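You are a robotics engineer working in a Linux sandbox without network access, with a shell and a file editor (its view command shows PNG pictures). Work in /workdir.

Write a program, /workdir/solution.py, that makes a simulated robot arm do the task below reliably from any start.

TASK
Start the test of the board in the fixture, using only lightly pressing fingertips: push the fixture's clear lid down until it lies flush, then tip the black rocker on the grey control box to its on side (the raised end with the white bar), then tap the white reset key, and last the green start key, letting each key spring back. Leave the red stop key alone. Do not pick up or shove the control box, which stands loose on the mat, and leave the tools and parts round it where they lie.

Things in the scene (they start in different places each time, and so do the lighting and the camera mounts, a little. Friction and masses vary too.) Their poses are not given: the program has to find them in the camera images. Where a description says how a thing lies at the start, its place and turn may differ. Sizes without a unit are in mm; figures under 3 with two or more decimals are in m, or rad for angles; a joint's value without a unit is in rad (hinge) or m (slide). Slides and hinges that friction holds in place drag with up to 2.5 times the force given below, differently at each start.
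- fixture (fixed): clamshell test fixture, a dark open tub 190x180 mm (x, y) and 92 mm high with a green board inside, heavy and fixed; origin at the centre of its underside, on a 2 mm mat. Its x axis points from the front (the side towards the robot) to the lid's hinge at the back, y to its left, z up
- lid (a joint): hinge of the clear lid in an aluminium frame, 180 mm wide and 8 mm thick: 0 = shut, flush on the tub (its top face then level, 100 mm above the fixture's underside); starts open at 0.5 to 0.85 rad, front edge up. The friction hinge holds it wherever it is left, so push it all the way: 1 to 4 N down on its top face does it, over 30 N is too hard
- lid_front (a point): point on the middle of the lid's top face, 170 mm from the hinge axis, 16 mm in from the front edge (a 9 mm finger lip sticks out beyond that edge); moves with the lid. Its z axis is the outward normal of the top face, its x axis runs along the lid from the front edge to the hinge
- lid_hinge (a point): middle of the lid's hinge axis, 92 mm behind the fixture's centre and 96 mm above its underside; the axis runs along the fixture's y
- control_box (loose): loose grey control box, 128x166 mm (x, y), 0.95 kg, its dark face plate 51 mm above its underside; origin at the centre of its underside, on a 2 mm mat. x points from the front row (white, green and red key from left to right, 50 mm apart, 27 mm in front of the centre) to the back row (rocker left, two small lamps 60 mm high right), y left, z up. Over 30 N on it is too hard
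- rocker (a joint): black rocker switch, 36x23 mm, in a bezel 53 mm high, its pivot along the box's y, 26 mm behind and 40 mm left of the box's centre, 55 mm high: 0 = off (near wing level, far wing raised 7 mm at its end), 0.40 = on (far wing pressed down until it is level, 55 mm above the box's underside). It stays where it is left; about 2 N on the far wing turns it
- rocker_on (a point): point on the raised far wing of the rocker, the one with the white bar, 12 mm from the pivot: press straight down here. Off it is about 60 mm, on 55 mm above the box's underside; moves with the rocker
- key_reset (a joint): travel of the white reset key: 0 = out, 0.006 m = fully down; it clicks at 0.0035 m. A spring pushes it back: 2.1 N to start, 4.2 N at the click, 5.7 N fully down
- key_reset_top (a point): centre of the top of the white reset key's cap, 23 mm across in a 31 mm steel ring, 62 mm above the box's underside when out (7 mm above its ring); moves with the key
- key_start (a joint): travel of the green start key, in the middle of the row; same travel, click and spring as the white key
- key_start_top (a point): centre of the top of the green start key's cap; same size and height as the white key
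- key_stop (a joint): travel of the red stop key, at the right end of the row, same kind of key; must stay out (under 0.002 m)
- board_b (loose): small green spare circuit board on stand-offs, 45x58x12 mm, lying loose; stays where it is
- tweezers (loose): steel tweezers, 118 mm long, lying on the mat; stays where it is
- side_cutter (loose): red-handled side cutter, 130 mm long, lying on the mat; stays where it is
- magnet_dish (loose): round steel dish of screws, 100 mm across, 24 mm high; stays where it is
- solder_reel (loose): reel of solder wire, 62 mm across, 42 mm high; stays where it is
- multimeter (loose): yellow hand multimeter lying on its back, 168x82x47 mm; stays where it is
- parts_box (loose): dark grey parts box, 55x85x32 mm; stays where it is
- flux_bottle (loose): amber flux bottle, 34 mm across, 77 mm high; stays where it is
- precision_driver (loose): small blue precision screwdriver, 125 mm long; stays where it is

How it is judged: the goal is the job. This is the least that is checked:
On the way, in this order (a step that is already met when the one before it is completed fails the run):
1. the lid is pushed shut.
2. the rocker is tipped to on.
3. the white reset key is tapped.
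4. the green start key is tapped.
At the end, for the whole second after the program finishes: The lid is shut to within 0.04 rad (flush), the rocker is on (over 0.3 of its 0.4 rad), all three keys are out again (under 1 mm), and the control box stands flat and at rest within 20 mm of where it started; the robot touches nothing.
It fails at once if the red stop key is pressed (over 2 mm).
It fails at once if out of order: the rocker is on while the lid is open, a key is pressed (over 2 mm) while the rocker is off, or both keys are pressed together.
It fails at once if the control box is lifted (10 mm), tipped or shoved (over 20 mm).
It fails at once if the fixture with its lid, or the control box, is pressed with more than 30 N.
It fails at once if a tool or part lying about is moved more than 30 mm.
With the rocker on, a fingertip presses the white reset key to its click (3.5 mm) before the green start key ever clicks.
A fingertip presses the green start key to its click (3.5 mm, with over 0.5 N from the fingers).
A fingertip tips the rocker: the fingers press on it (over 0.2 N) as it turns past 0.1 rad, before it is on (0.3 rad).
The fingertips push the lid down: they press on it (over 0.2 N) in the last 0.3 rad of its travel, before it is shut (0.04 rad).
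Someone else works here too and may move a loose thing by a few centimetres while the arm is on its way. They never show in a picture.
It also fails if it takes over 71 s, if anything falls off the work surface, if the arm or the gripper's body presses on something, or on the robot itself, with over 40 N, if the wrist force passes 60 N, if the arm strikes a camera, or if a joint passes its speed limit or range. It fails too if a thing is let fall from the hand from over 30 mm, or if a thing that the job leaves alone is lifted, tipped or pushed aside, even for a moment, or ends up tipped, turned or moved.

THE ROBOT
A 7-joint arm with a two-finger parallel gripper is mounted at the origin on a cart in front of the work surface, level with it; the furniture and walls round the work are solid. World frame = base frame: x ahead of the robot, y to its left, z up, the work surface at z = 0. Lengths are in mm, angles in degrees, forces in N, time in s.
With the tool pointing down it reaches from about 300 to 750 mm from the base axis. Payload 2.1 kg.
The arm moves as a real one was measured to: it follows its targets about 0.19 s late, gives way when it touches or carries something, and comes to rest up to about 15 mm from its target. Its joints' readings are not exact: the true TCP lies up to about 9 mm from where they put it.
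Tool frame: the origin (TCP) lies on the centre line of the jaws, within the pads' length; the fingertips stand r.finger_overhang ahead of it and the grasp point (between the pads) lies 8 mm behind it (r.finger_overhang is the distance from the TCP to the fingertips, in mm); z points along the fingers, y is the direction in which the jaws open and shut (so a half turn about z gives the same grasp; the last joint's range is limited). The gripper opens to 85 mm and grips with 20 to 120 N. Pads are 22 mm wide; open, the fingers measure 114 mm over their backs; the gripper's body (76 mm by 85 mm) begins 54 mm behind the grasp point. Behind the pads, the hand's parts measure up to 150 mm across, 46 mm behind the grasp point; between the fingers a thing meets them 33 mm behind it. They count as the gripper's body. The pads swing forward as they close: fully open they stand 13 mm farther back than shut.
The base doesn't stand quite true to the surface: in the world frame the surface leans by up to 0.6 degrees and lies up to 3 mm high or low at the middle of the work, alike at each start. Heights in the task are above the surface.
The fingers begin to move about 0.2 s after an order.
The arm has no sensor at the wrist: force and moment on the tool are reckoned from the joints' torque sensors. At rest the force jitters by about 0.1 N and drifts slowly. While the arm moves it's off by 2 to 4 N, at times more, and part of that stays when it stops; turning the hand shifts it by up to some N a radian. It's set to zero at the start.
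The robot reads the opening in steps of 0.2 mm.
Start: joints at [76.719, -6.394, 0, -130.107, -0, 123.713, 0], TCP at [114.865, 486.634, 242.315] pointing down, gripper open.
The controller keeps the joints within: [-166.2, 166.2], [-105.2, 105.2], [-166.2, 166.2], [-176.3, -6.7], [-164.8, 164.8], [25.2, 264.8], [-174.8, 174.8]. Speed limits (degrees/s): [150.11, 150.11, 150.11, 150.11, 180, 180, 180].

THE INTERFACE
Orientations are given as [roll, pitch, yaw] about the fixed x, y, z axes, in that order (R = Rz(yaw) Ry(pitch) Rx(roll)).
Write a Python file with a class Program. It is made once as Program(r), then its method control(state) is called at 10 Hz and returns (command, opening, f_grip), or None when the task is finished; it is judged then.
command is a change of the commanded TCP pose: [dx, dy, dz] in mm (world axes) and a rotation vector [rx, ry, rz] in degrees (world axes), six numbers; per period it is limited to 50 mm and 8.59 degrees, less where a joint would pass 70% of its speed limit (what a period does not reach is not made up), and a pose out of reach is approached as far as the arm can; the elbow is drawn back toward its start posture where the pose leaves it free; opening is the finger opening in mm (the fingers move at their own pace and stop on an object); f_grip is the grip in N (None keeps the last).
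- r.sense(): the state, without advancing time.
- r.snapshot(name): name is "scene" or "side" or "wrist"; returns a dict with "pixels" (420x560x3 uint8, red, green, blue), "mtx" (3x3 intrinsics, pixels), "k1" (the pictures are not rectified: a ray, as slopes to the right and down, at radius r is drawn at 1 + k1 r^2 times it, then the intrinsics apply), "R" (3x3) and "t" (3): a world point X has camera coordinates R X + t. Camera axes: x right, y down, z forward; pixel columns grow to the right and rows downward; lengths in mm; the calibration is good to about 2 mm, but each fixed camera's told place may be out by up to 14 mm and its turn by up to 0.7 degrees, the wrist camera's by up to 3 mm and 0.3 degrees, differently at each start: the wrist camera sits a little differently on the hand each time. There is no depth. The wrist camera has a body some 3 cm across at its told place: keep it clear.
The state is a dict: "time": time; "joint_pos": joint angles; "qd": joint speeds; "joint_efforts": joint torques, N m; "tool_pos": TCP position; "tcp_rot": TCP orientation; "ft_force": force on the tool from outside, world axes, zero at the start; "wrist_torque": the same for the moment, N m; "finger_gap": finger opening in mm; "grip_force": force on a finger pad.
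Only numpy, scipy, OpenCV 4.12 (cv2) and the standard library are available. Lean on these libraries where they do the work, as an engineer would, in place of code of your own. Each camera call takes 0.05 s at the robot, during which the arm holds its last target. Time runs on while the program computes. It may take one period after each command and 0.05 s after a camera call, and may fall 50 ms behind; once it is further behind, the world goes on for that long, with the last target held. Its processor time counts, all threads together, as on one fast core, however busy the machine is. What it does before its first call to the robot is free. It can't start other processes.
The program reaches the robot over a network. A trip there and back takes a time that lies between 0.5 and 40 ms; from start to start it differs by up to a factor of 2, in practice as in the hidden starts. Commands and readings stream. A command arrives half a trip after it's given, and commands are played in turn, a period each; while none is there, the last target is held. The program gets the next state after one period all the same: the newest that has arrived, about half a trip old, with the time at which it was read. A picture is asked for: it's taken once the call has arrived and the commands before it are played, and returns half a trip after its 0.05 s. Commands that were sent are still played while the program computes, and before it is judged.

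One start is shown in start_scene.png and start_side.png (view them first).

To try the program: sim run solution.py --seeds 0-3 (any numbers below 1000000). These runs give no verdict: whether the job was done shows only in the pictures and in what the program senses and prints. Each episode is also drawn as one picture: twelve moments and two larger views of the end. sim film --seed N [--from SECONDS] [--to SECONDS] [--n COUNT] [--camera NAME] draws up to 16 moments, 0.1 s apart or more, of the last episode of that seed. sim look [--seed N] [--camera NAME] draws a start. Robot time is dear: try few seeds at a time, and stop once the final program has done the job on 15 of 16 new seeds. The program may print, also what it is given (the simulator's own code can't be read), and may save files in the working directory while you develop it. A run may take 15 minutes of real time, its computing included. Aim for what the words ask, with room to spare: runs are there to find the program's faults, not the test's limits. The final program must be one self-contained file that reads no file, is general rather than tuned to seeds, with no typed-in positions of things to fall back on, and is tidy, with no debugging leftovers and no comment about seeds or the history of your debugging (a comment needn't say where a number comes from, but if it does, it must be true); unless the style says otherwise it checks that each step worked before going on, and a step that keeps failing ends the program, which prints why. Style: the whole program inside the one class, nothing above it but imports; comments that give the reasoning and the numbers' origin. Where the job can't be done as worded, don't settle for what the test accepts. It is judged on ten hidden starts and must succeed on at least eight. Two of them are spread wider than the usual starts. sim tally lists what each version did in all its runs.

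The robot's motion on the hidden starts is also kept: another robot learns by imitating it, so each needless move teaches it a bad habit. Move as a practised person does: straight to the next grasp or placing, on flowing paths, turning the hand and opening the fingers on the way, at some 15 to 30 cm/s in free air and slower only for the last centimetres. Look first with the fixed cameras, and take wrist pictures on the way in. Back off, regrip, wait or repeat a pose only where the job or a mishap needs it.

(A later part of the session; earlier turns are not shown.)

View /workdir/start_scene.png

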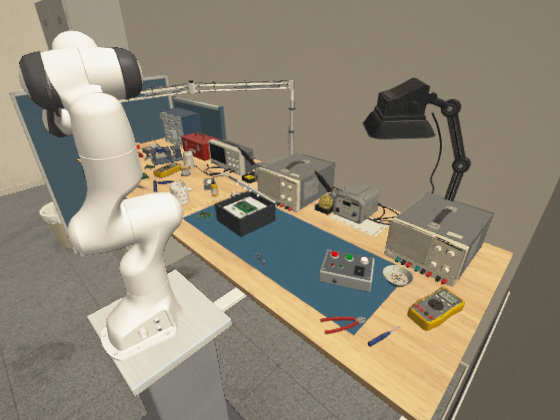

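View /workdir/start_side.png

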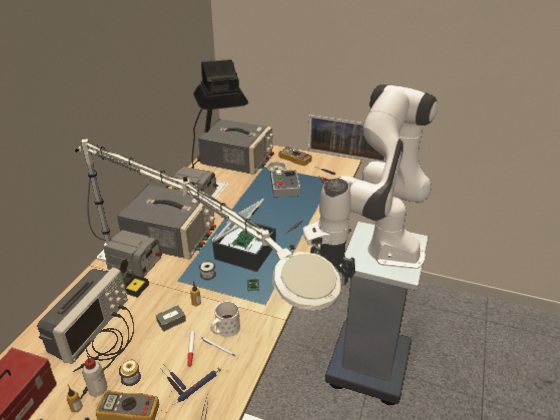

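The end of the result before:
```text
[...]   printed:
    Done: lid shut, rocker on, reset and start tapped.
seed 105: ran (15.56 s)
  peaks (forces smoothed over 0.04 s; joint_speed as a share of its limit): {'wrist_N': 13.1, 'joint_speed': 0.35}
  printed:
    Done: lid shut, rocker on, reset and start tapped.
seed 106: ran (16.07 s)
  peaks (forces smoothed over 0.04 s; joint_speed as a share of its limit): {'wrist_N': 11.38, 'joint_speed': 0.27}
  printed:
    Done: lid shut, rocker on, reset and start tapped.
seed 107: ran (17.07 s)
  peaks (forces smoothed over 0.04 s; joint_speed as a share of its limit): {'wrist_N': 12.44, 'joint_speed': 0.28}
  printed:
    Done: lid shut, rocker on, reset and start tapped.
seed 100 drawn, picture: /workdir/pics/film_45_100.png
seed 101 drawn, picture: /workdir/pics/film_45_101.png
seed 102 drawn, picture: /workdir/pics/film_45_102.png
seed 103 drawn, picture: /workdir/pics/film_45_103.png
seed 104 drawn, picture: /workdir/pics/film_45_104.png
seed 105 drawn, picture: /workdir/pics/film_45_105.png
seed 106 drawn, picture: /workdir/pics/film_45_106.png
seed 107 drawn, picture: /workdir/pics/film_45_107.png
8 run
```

```bash
cd /workdir; sim run solution.py --seeds 108-115 | grep -v drawn; python3 - <<'E'
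import cv2,glob,numpy as np
for k,rng in enumerate((range(100,108),range(108,116))):
    ims=[]
    for s in rng:
        im=cv2.imread(glob.glob(f'pics/film_*_{s}.png')[0]);w=im[675:,:600];sd=cv2.resize(im[675+130:675+330,600+190:600+390],(450,450),interpolation=cv2.INTER_CUBIC)
        im=np.hstack([w,sd]);cv2.putText(im,str(s),(5,45),0,1,(0,255,255),2);ims.append(im)
    cv2.imwrite(f'end{k}.png',np.vstack([np.hstack(ims[i:i+2]) for i in range(0,8,2)]))
E
```

View /workdir/end0.png

View /workdir/end1.png

```text
seed 108: ran (16.1 s)
  peaks (forces smoothed over 0.04 s; joint_speed as a share of its limit): {'wrist_N': 12.4, 'joint_speed': 0.46}
  printed:
    Done: lid shut, rocker on, reset and start tapped.
seed 109: ran (17.3 s)
  peaks (forces smoothed over 0.04 s; joint_speed as a share of its limit): {'wrist_N': 14.1, 'joint_speed': 0.28}
  printed:
    Done: lid shut, rocker on, reset and start tapped.
seed 110: ran (17.37 s)
  peaks (forces smoothed over 0.04 s; joint_speed as a share of its limit): {'wrist_N': 11.7, 'joint_speed': 0.29}
  printed:
    Done: lid shut, rocker on, reset and start tapped.
seed 111: ran (16.63 s)
  peaks (forces smoothed over 0.04 s; joint_speed as a share of its limit): {'wrist_N': 11.77, 'joint_speed': 0.31}
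  printed:
    Done: lid shut, rocker on, reset and start tapped.
seed 112: ran (16.53 s)
  peaks (forces smoothed over 0.04 s; joint_speed as a share of its limit): {'wrist_N': 13.41, 'joint_speed': 0.22}
  printed:
    Done: lid shut, rocker on, reset and start tapped.
seed 113: ran (17.11 s)
  peaks (forces smoothed over 0.04 s; joint_speed as a share of its limit): {'wrist_N': 12.67, 'joint_speed': 0.3}
  printed:
    Done: lid shut, rocker on, reset and start tapped.
seed 114: ran (17.19 s)
  peaks (forces smoothed over 0.04 s; joint_speed as a share of its limit): {'wrist_N': 10.68, 'joint_speed': 0.29}
  printed:
    Done: lid shut, rocker on, reset and start tapped.
seed 115: ran (16.82 s)
  peaks (forces smoothed over 0.04 s; joint_speed as a share of its limit): {'wrist_N': 13.56, 'joint_speed': 0.25}
  printed:
    Done: lid shut, rocker on, reset and start tapped.
8 run
```

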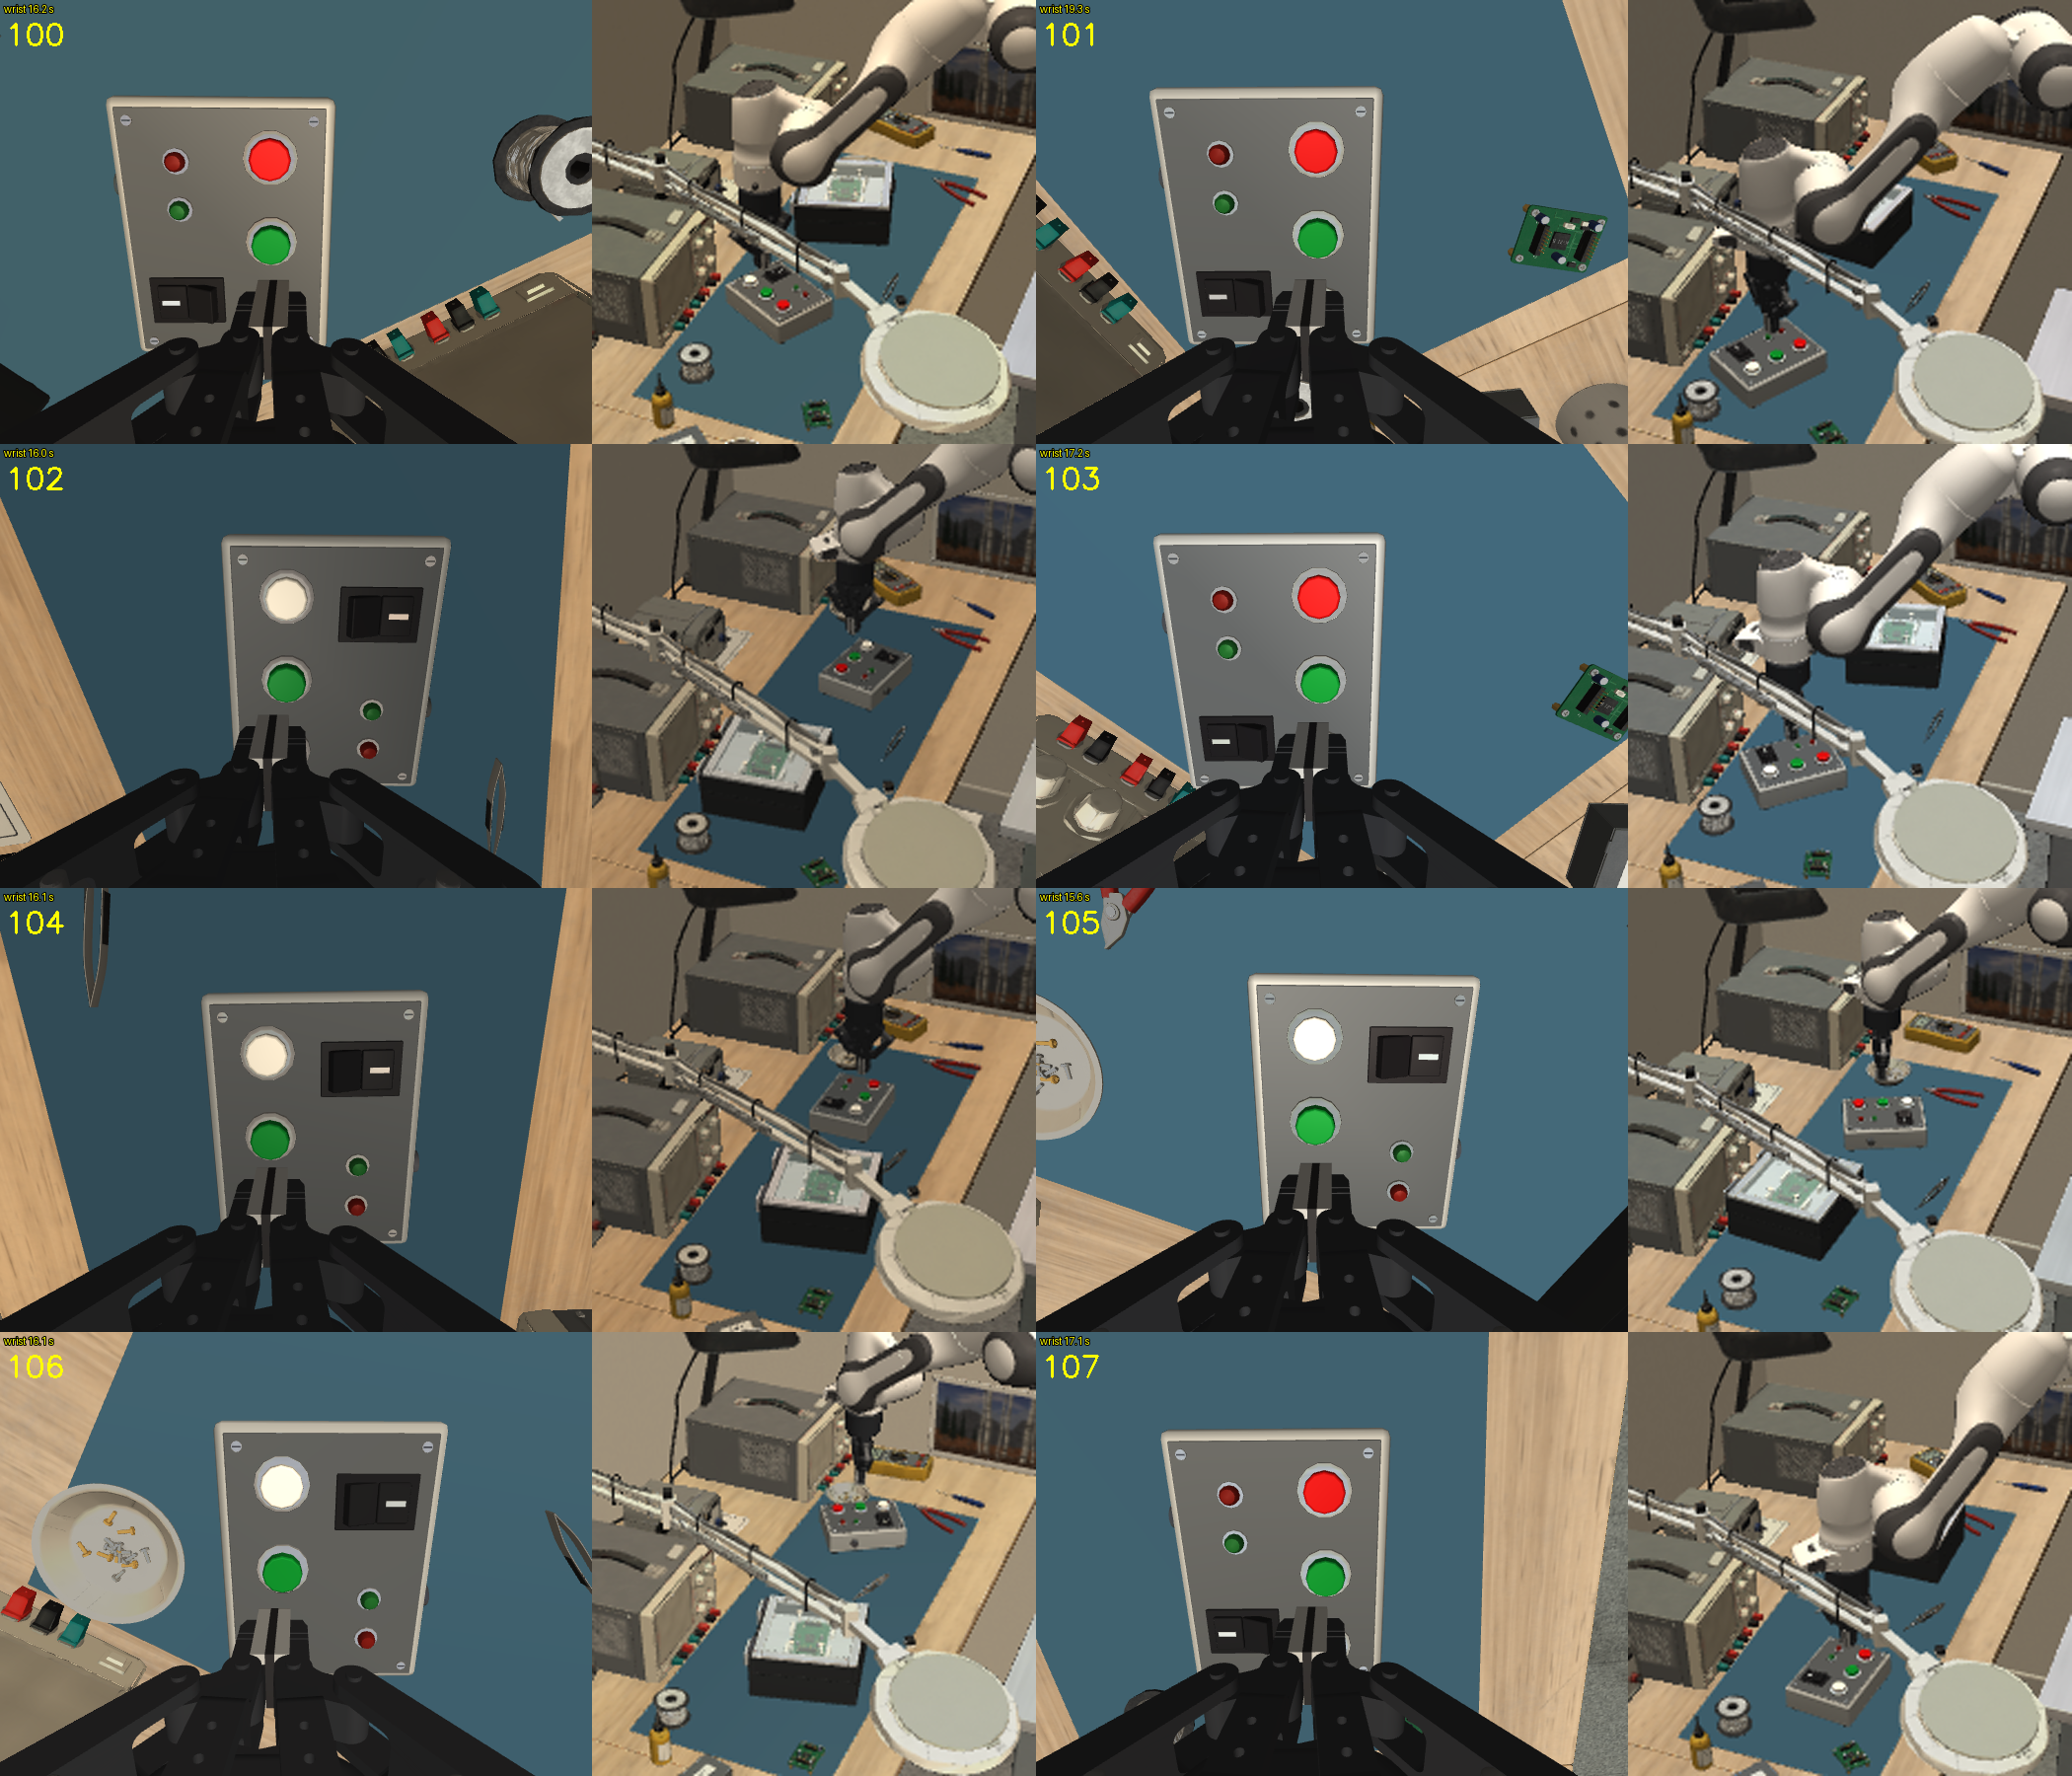

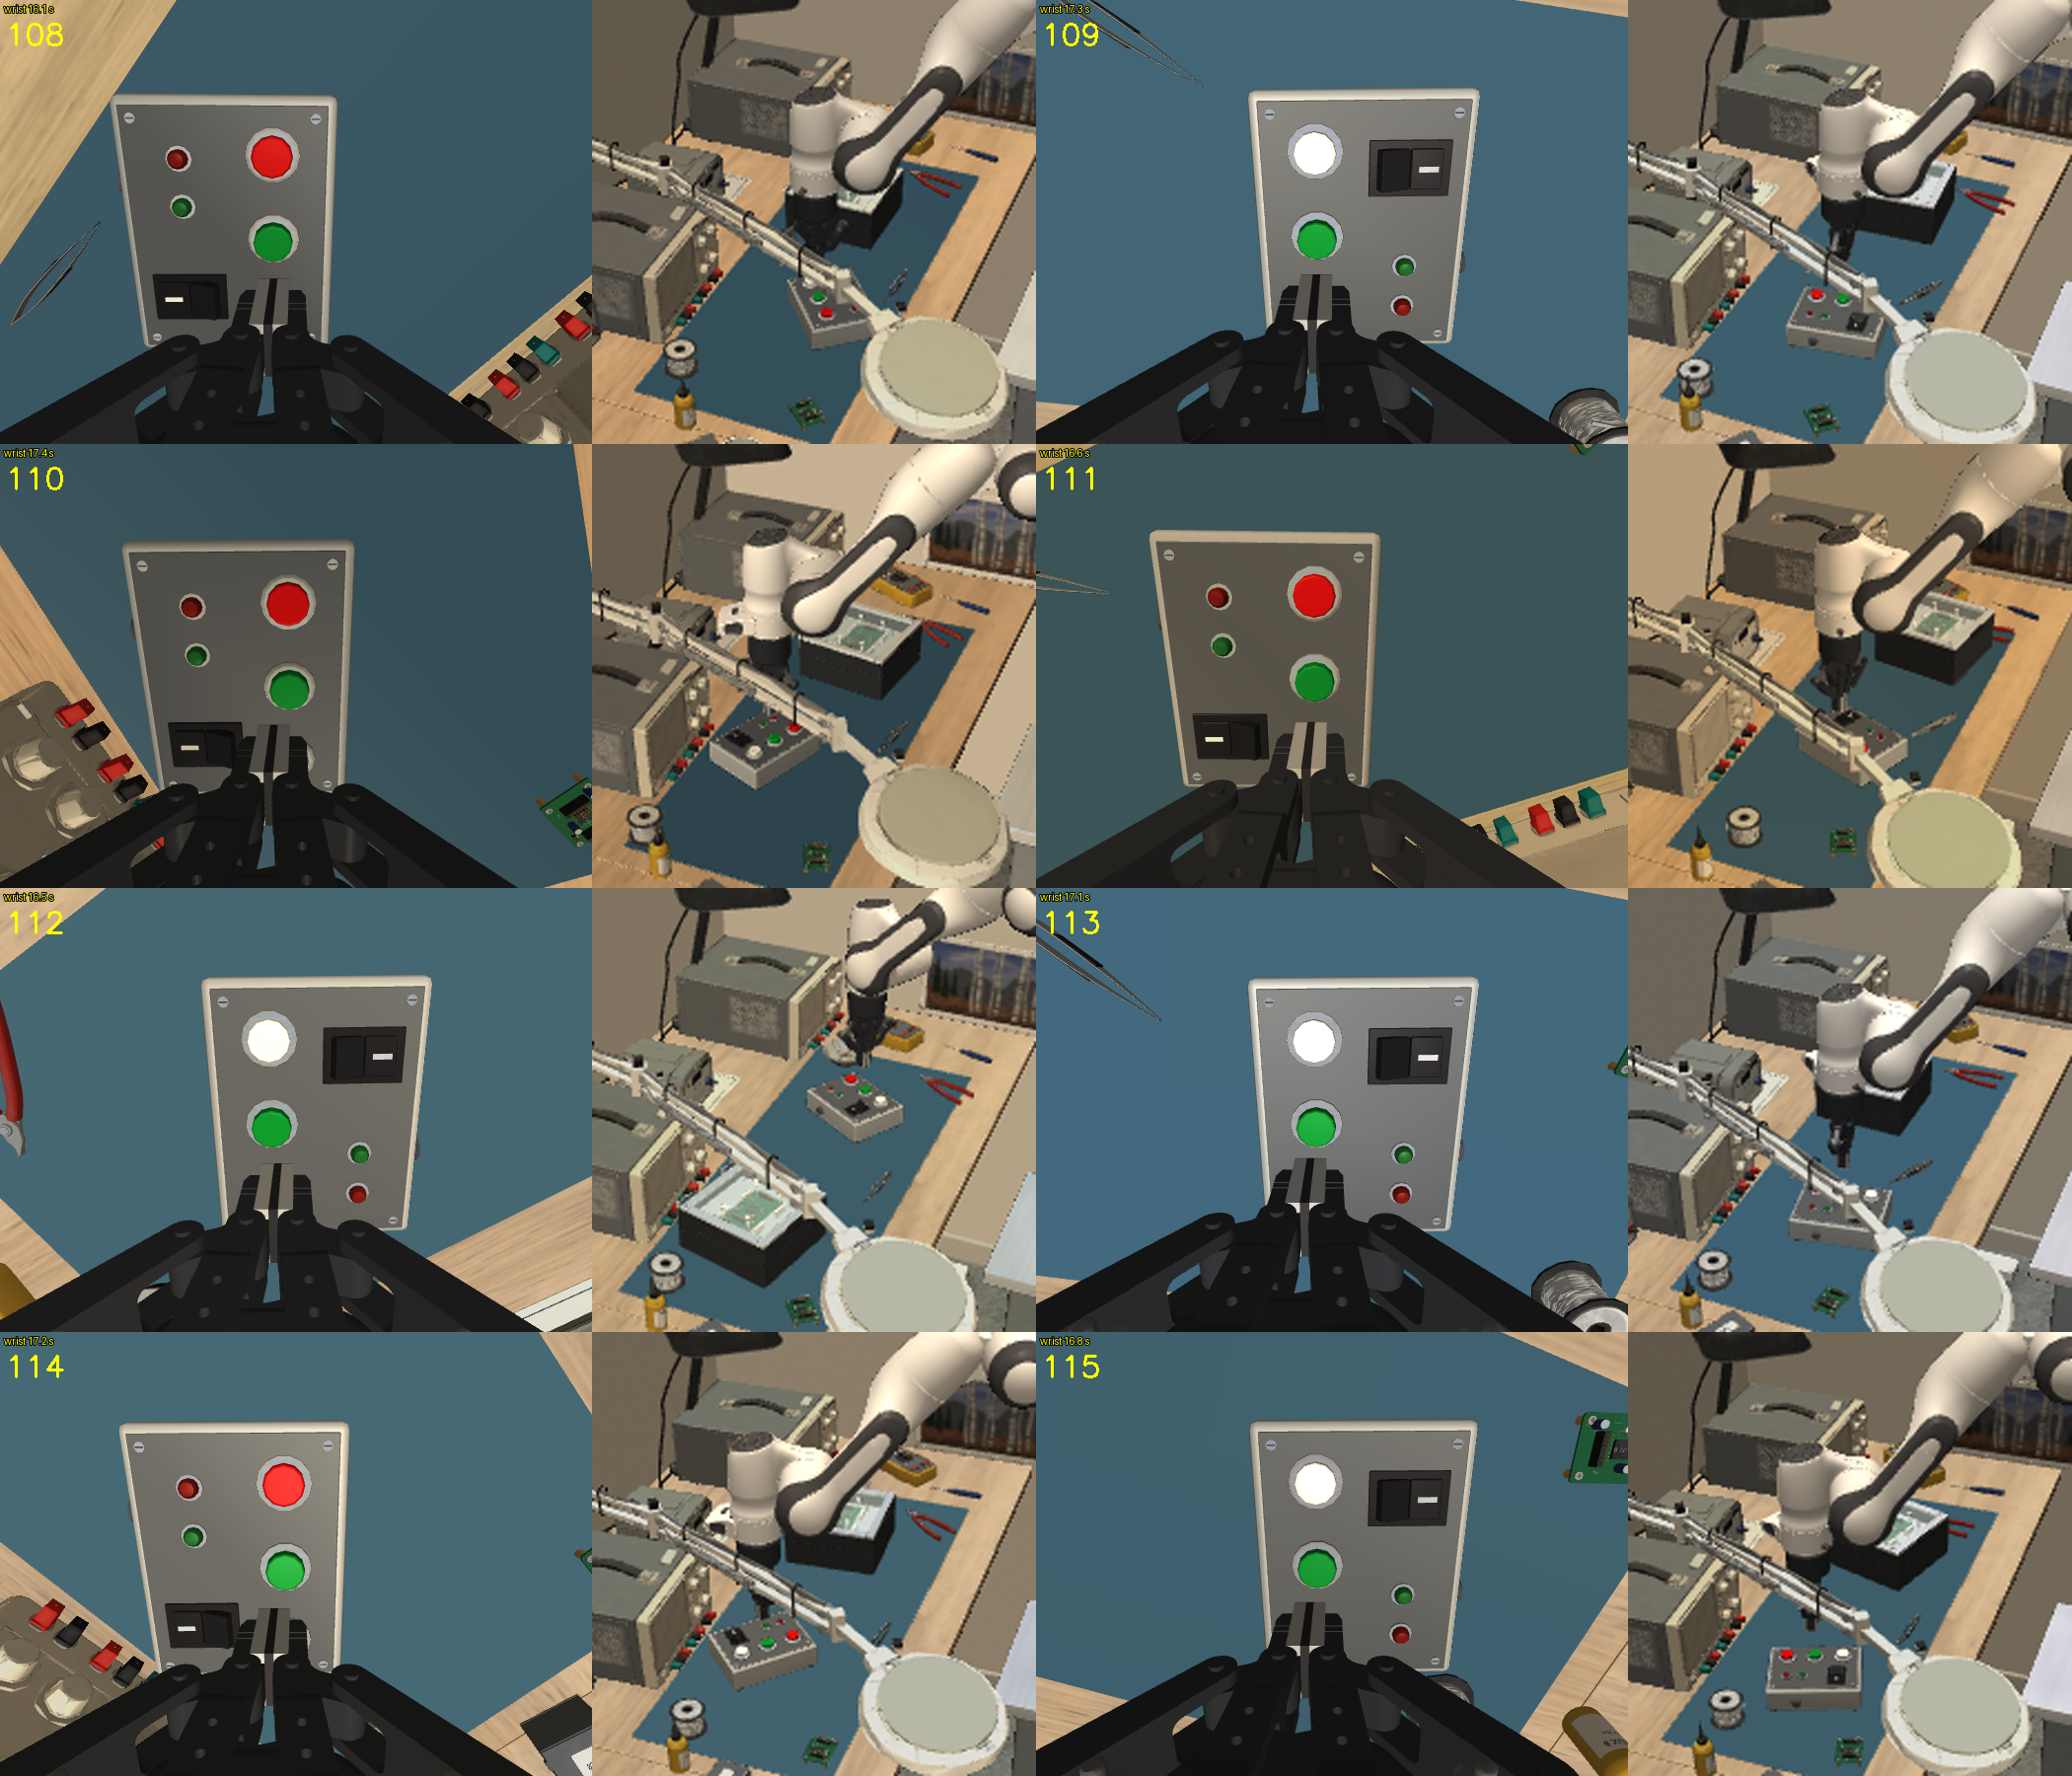

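```bash
cd /workdir; sim film --seed 101 --from 5 --to 15 --n 16 --camera wrist; python3 - <<'E'
import cv2,glob,numpy as np
ims=[]
for s in range(100,116):
    im=cv2.imread(glob.glob(f'pics/film_4[56]_{s}.png')[0])[450:675,900:1200]
    im=cv2.resize(im[70:180,80:240],(480,330),interpolation=cv2.INTER_CUBIC);cv2.putText(im,str(s),(5,25),0,1,(0,255,255),2);ims.append(im)
cv2.imwrite('end0.png',np.vstack([np.hstack(ims[i:i+4]) for i in range(0,16,4)]))
E
cp "$(ls -t pics/* | head -1)" f101.png; sim tally
```

View /workdir/f101.png

View /workdir/end0.png

```text
picture: /workdir/pics/part_0_101.png
version 1, grab.py: 24 runs, on seeds 0-23; peak wrist force 0 N, highest fall 0 mm, largest shift of a thing to be left alone 0 mm
version 2, ex1.py: 2 runs, on seeds 0-1; peak wrist force 17 N, highest fall 0 mm, largest shift of a thing to be left alone 0 mm
version 3, dbg.py: 2 runs, on seeds 0-1; peak wrist force 14 N, highest fall 0 mm, largest shift of a thing to be left alone 0 mm
version 4, dbg.py: 6 runs, on seeds 10-15; peak wrist force 14 N, highest fall 0 mm, largest shift of a thing to be left alone 0 mm
version 5, i1.py: 1 runs, on seeds 21; peak wrist force 11 N, highest fall 0 mm, largest shift of a thing to be left alone 0 mm
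version 6, i2.py: 1 runs, on seeds 2; peak wrist force 12 N, highest fall 0 mm, largest shift of a thing to be left alone 0 mm
version 7, i3.py: 1 runs, on seeds 20; peak wrist force 11 N, highest fall 0 mm, largest shift of a thing to be left alone 0 mm
version 8, solution.py as it stands: 16 runs, on seeds 100-115; peak wrist force 14 N, highest fall 0 mm, largest shift of a thing to be left alone 0 mm
Traceback (most recent call last):
  File "<stdin>", line 4, in <module>
IndexError: list index out of range
```

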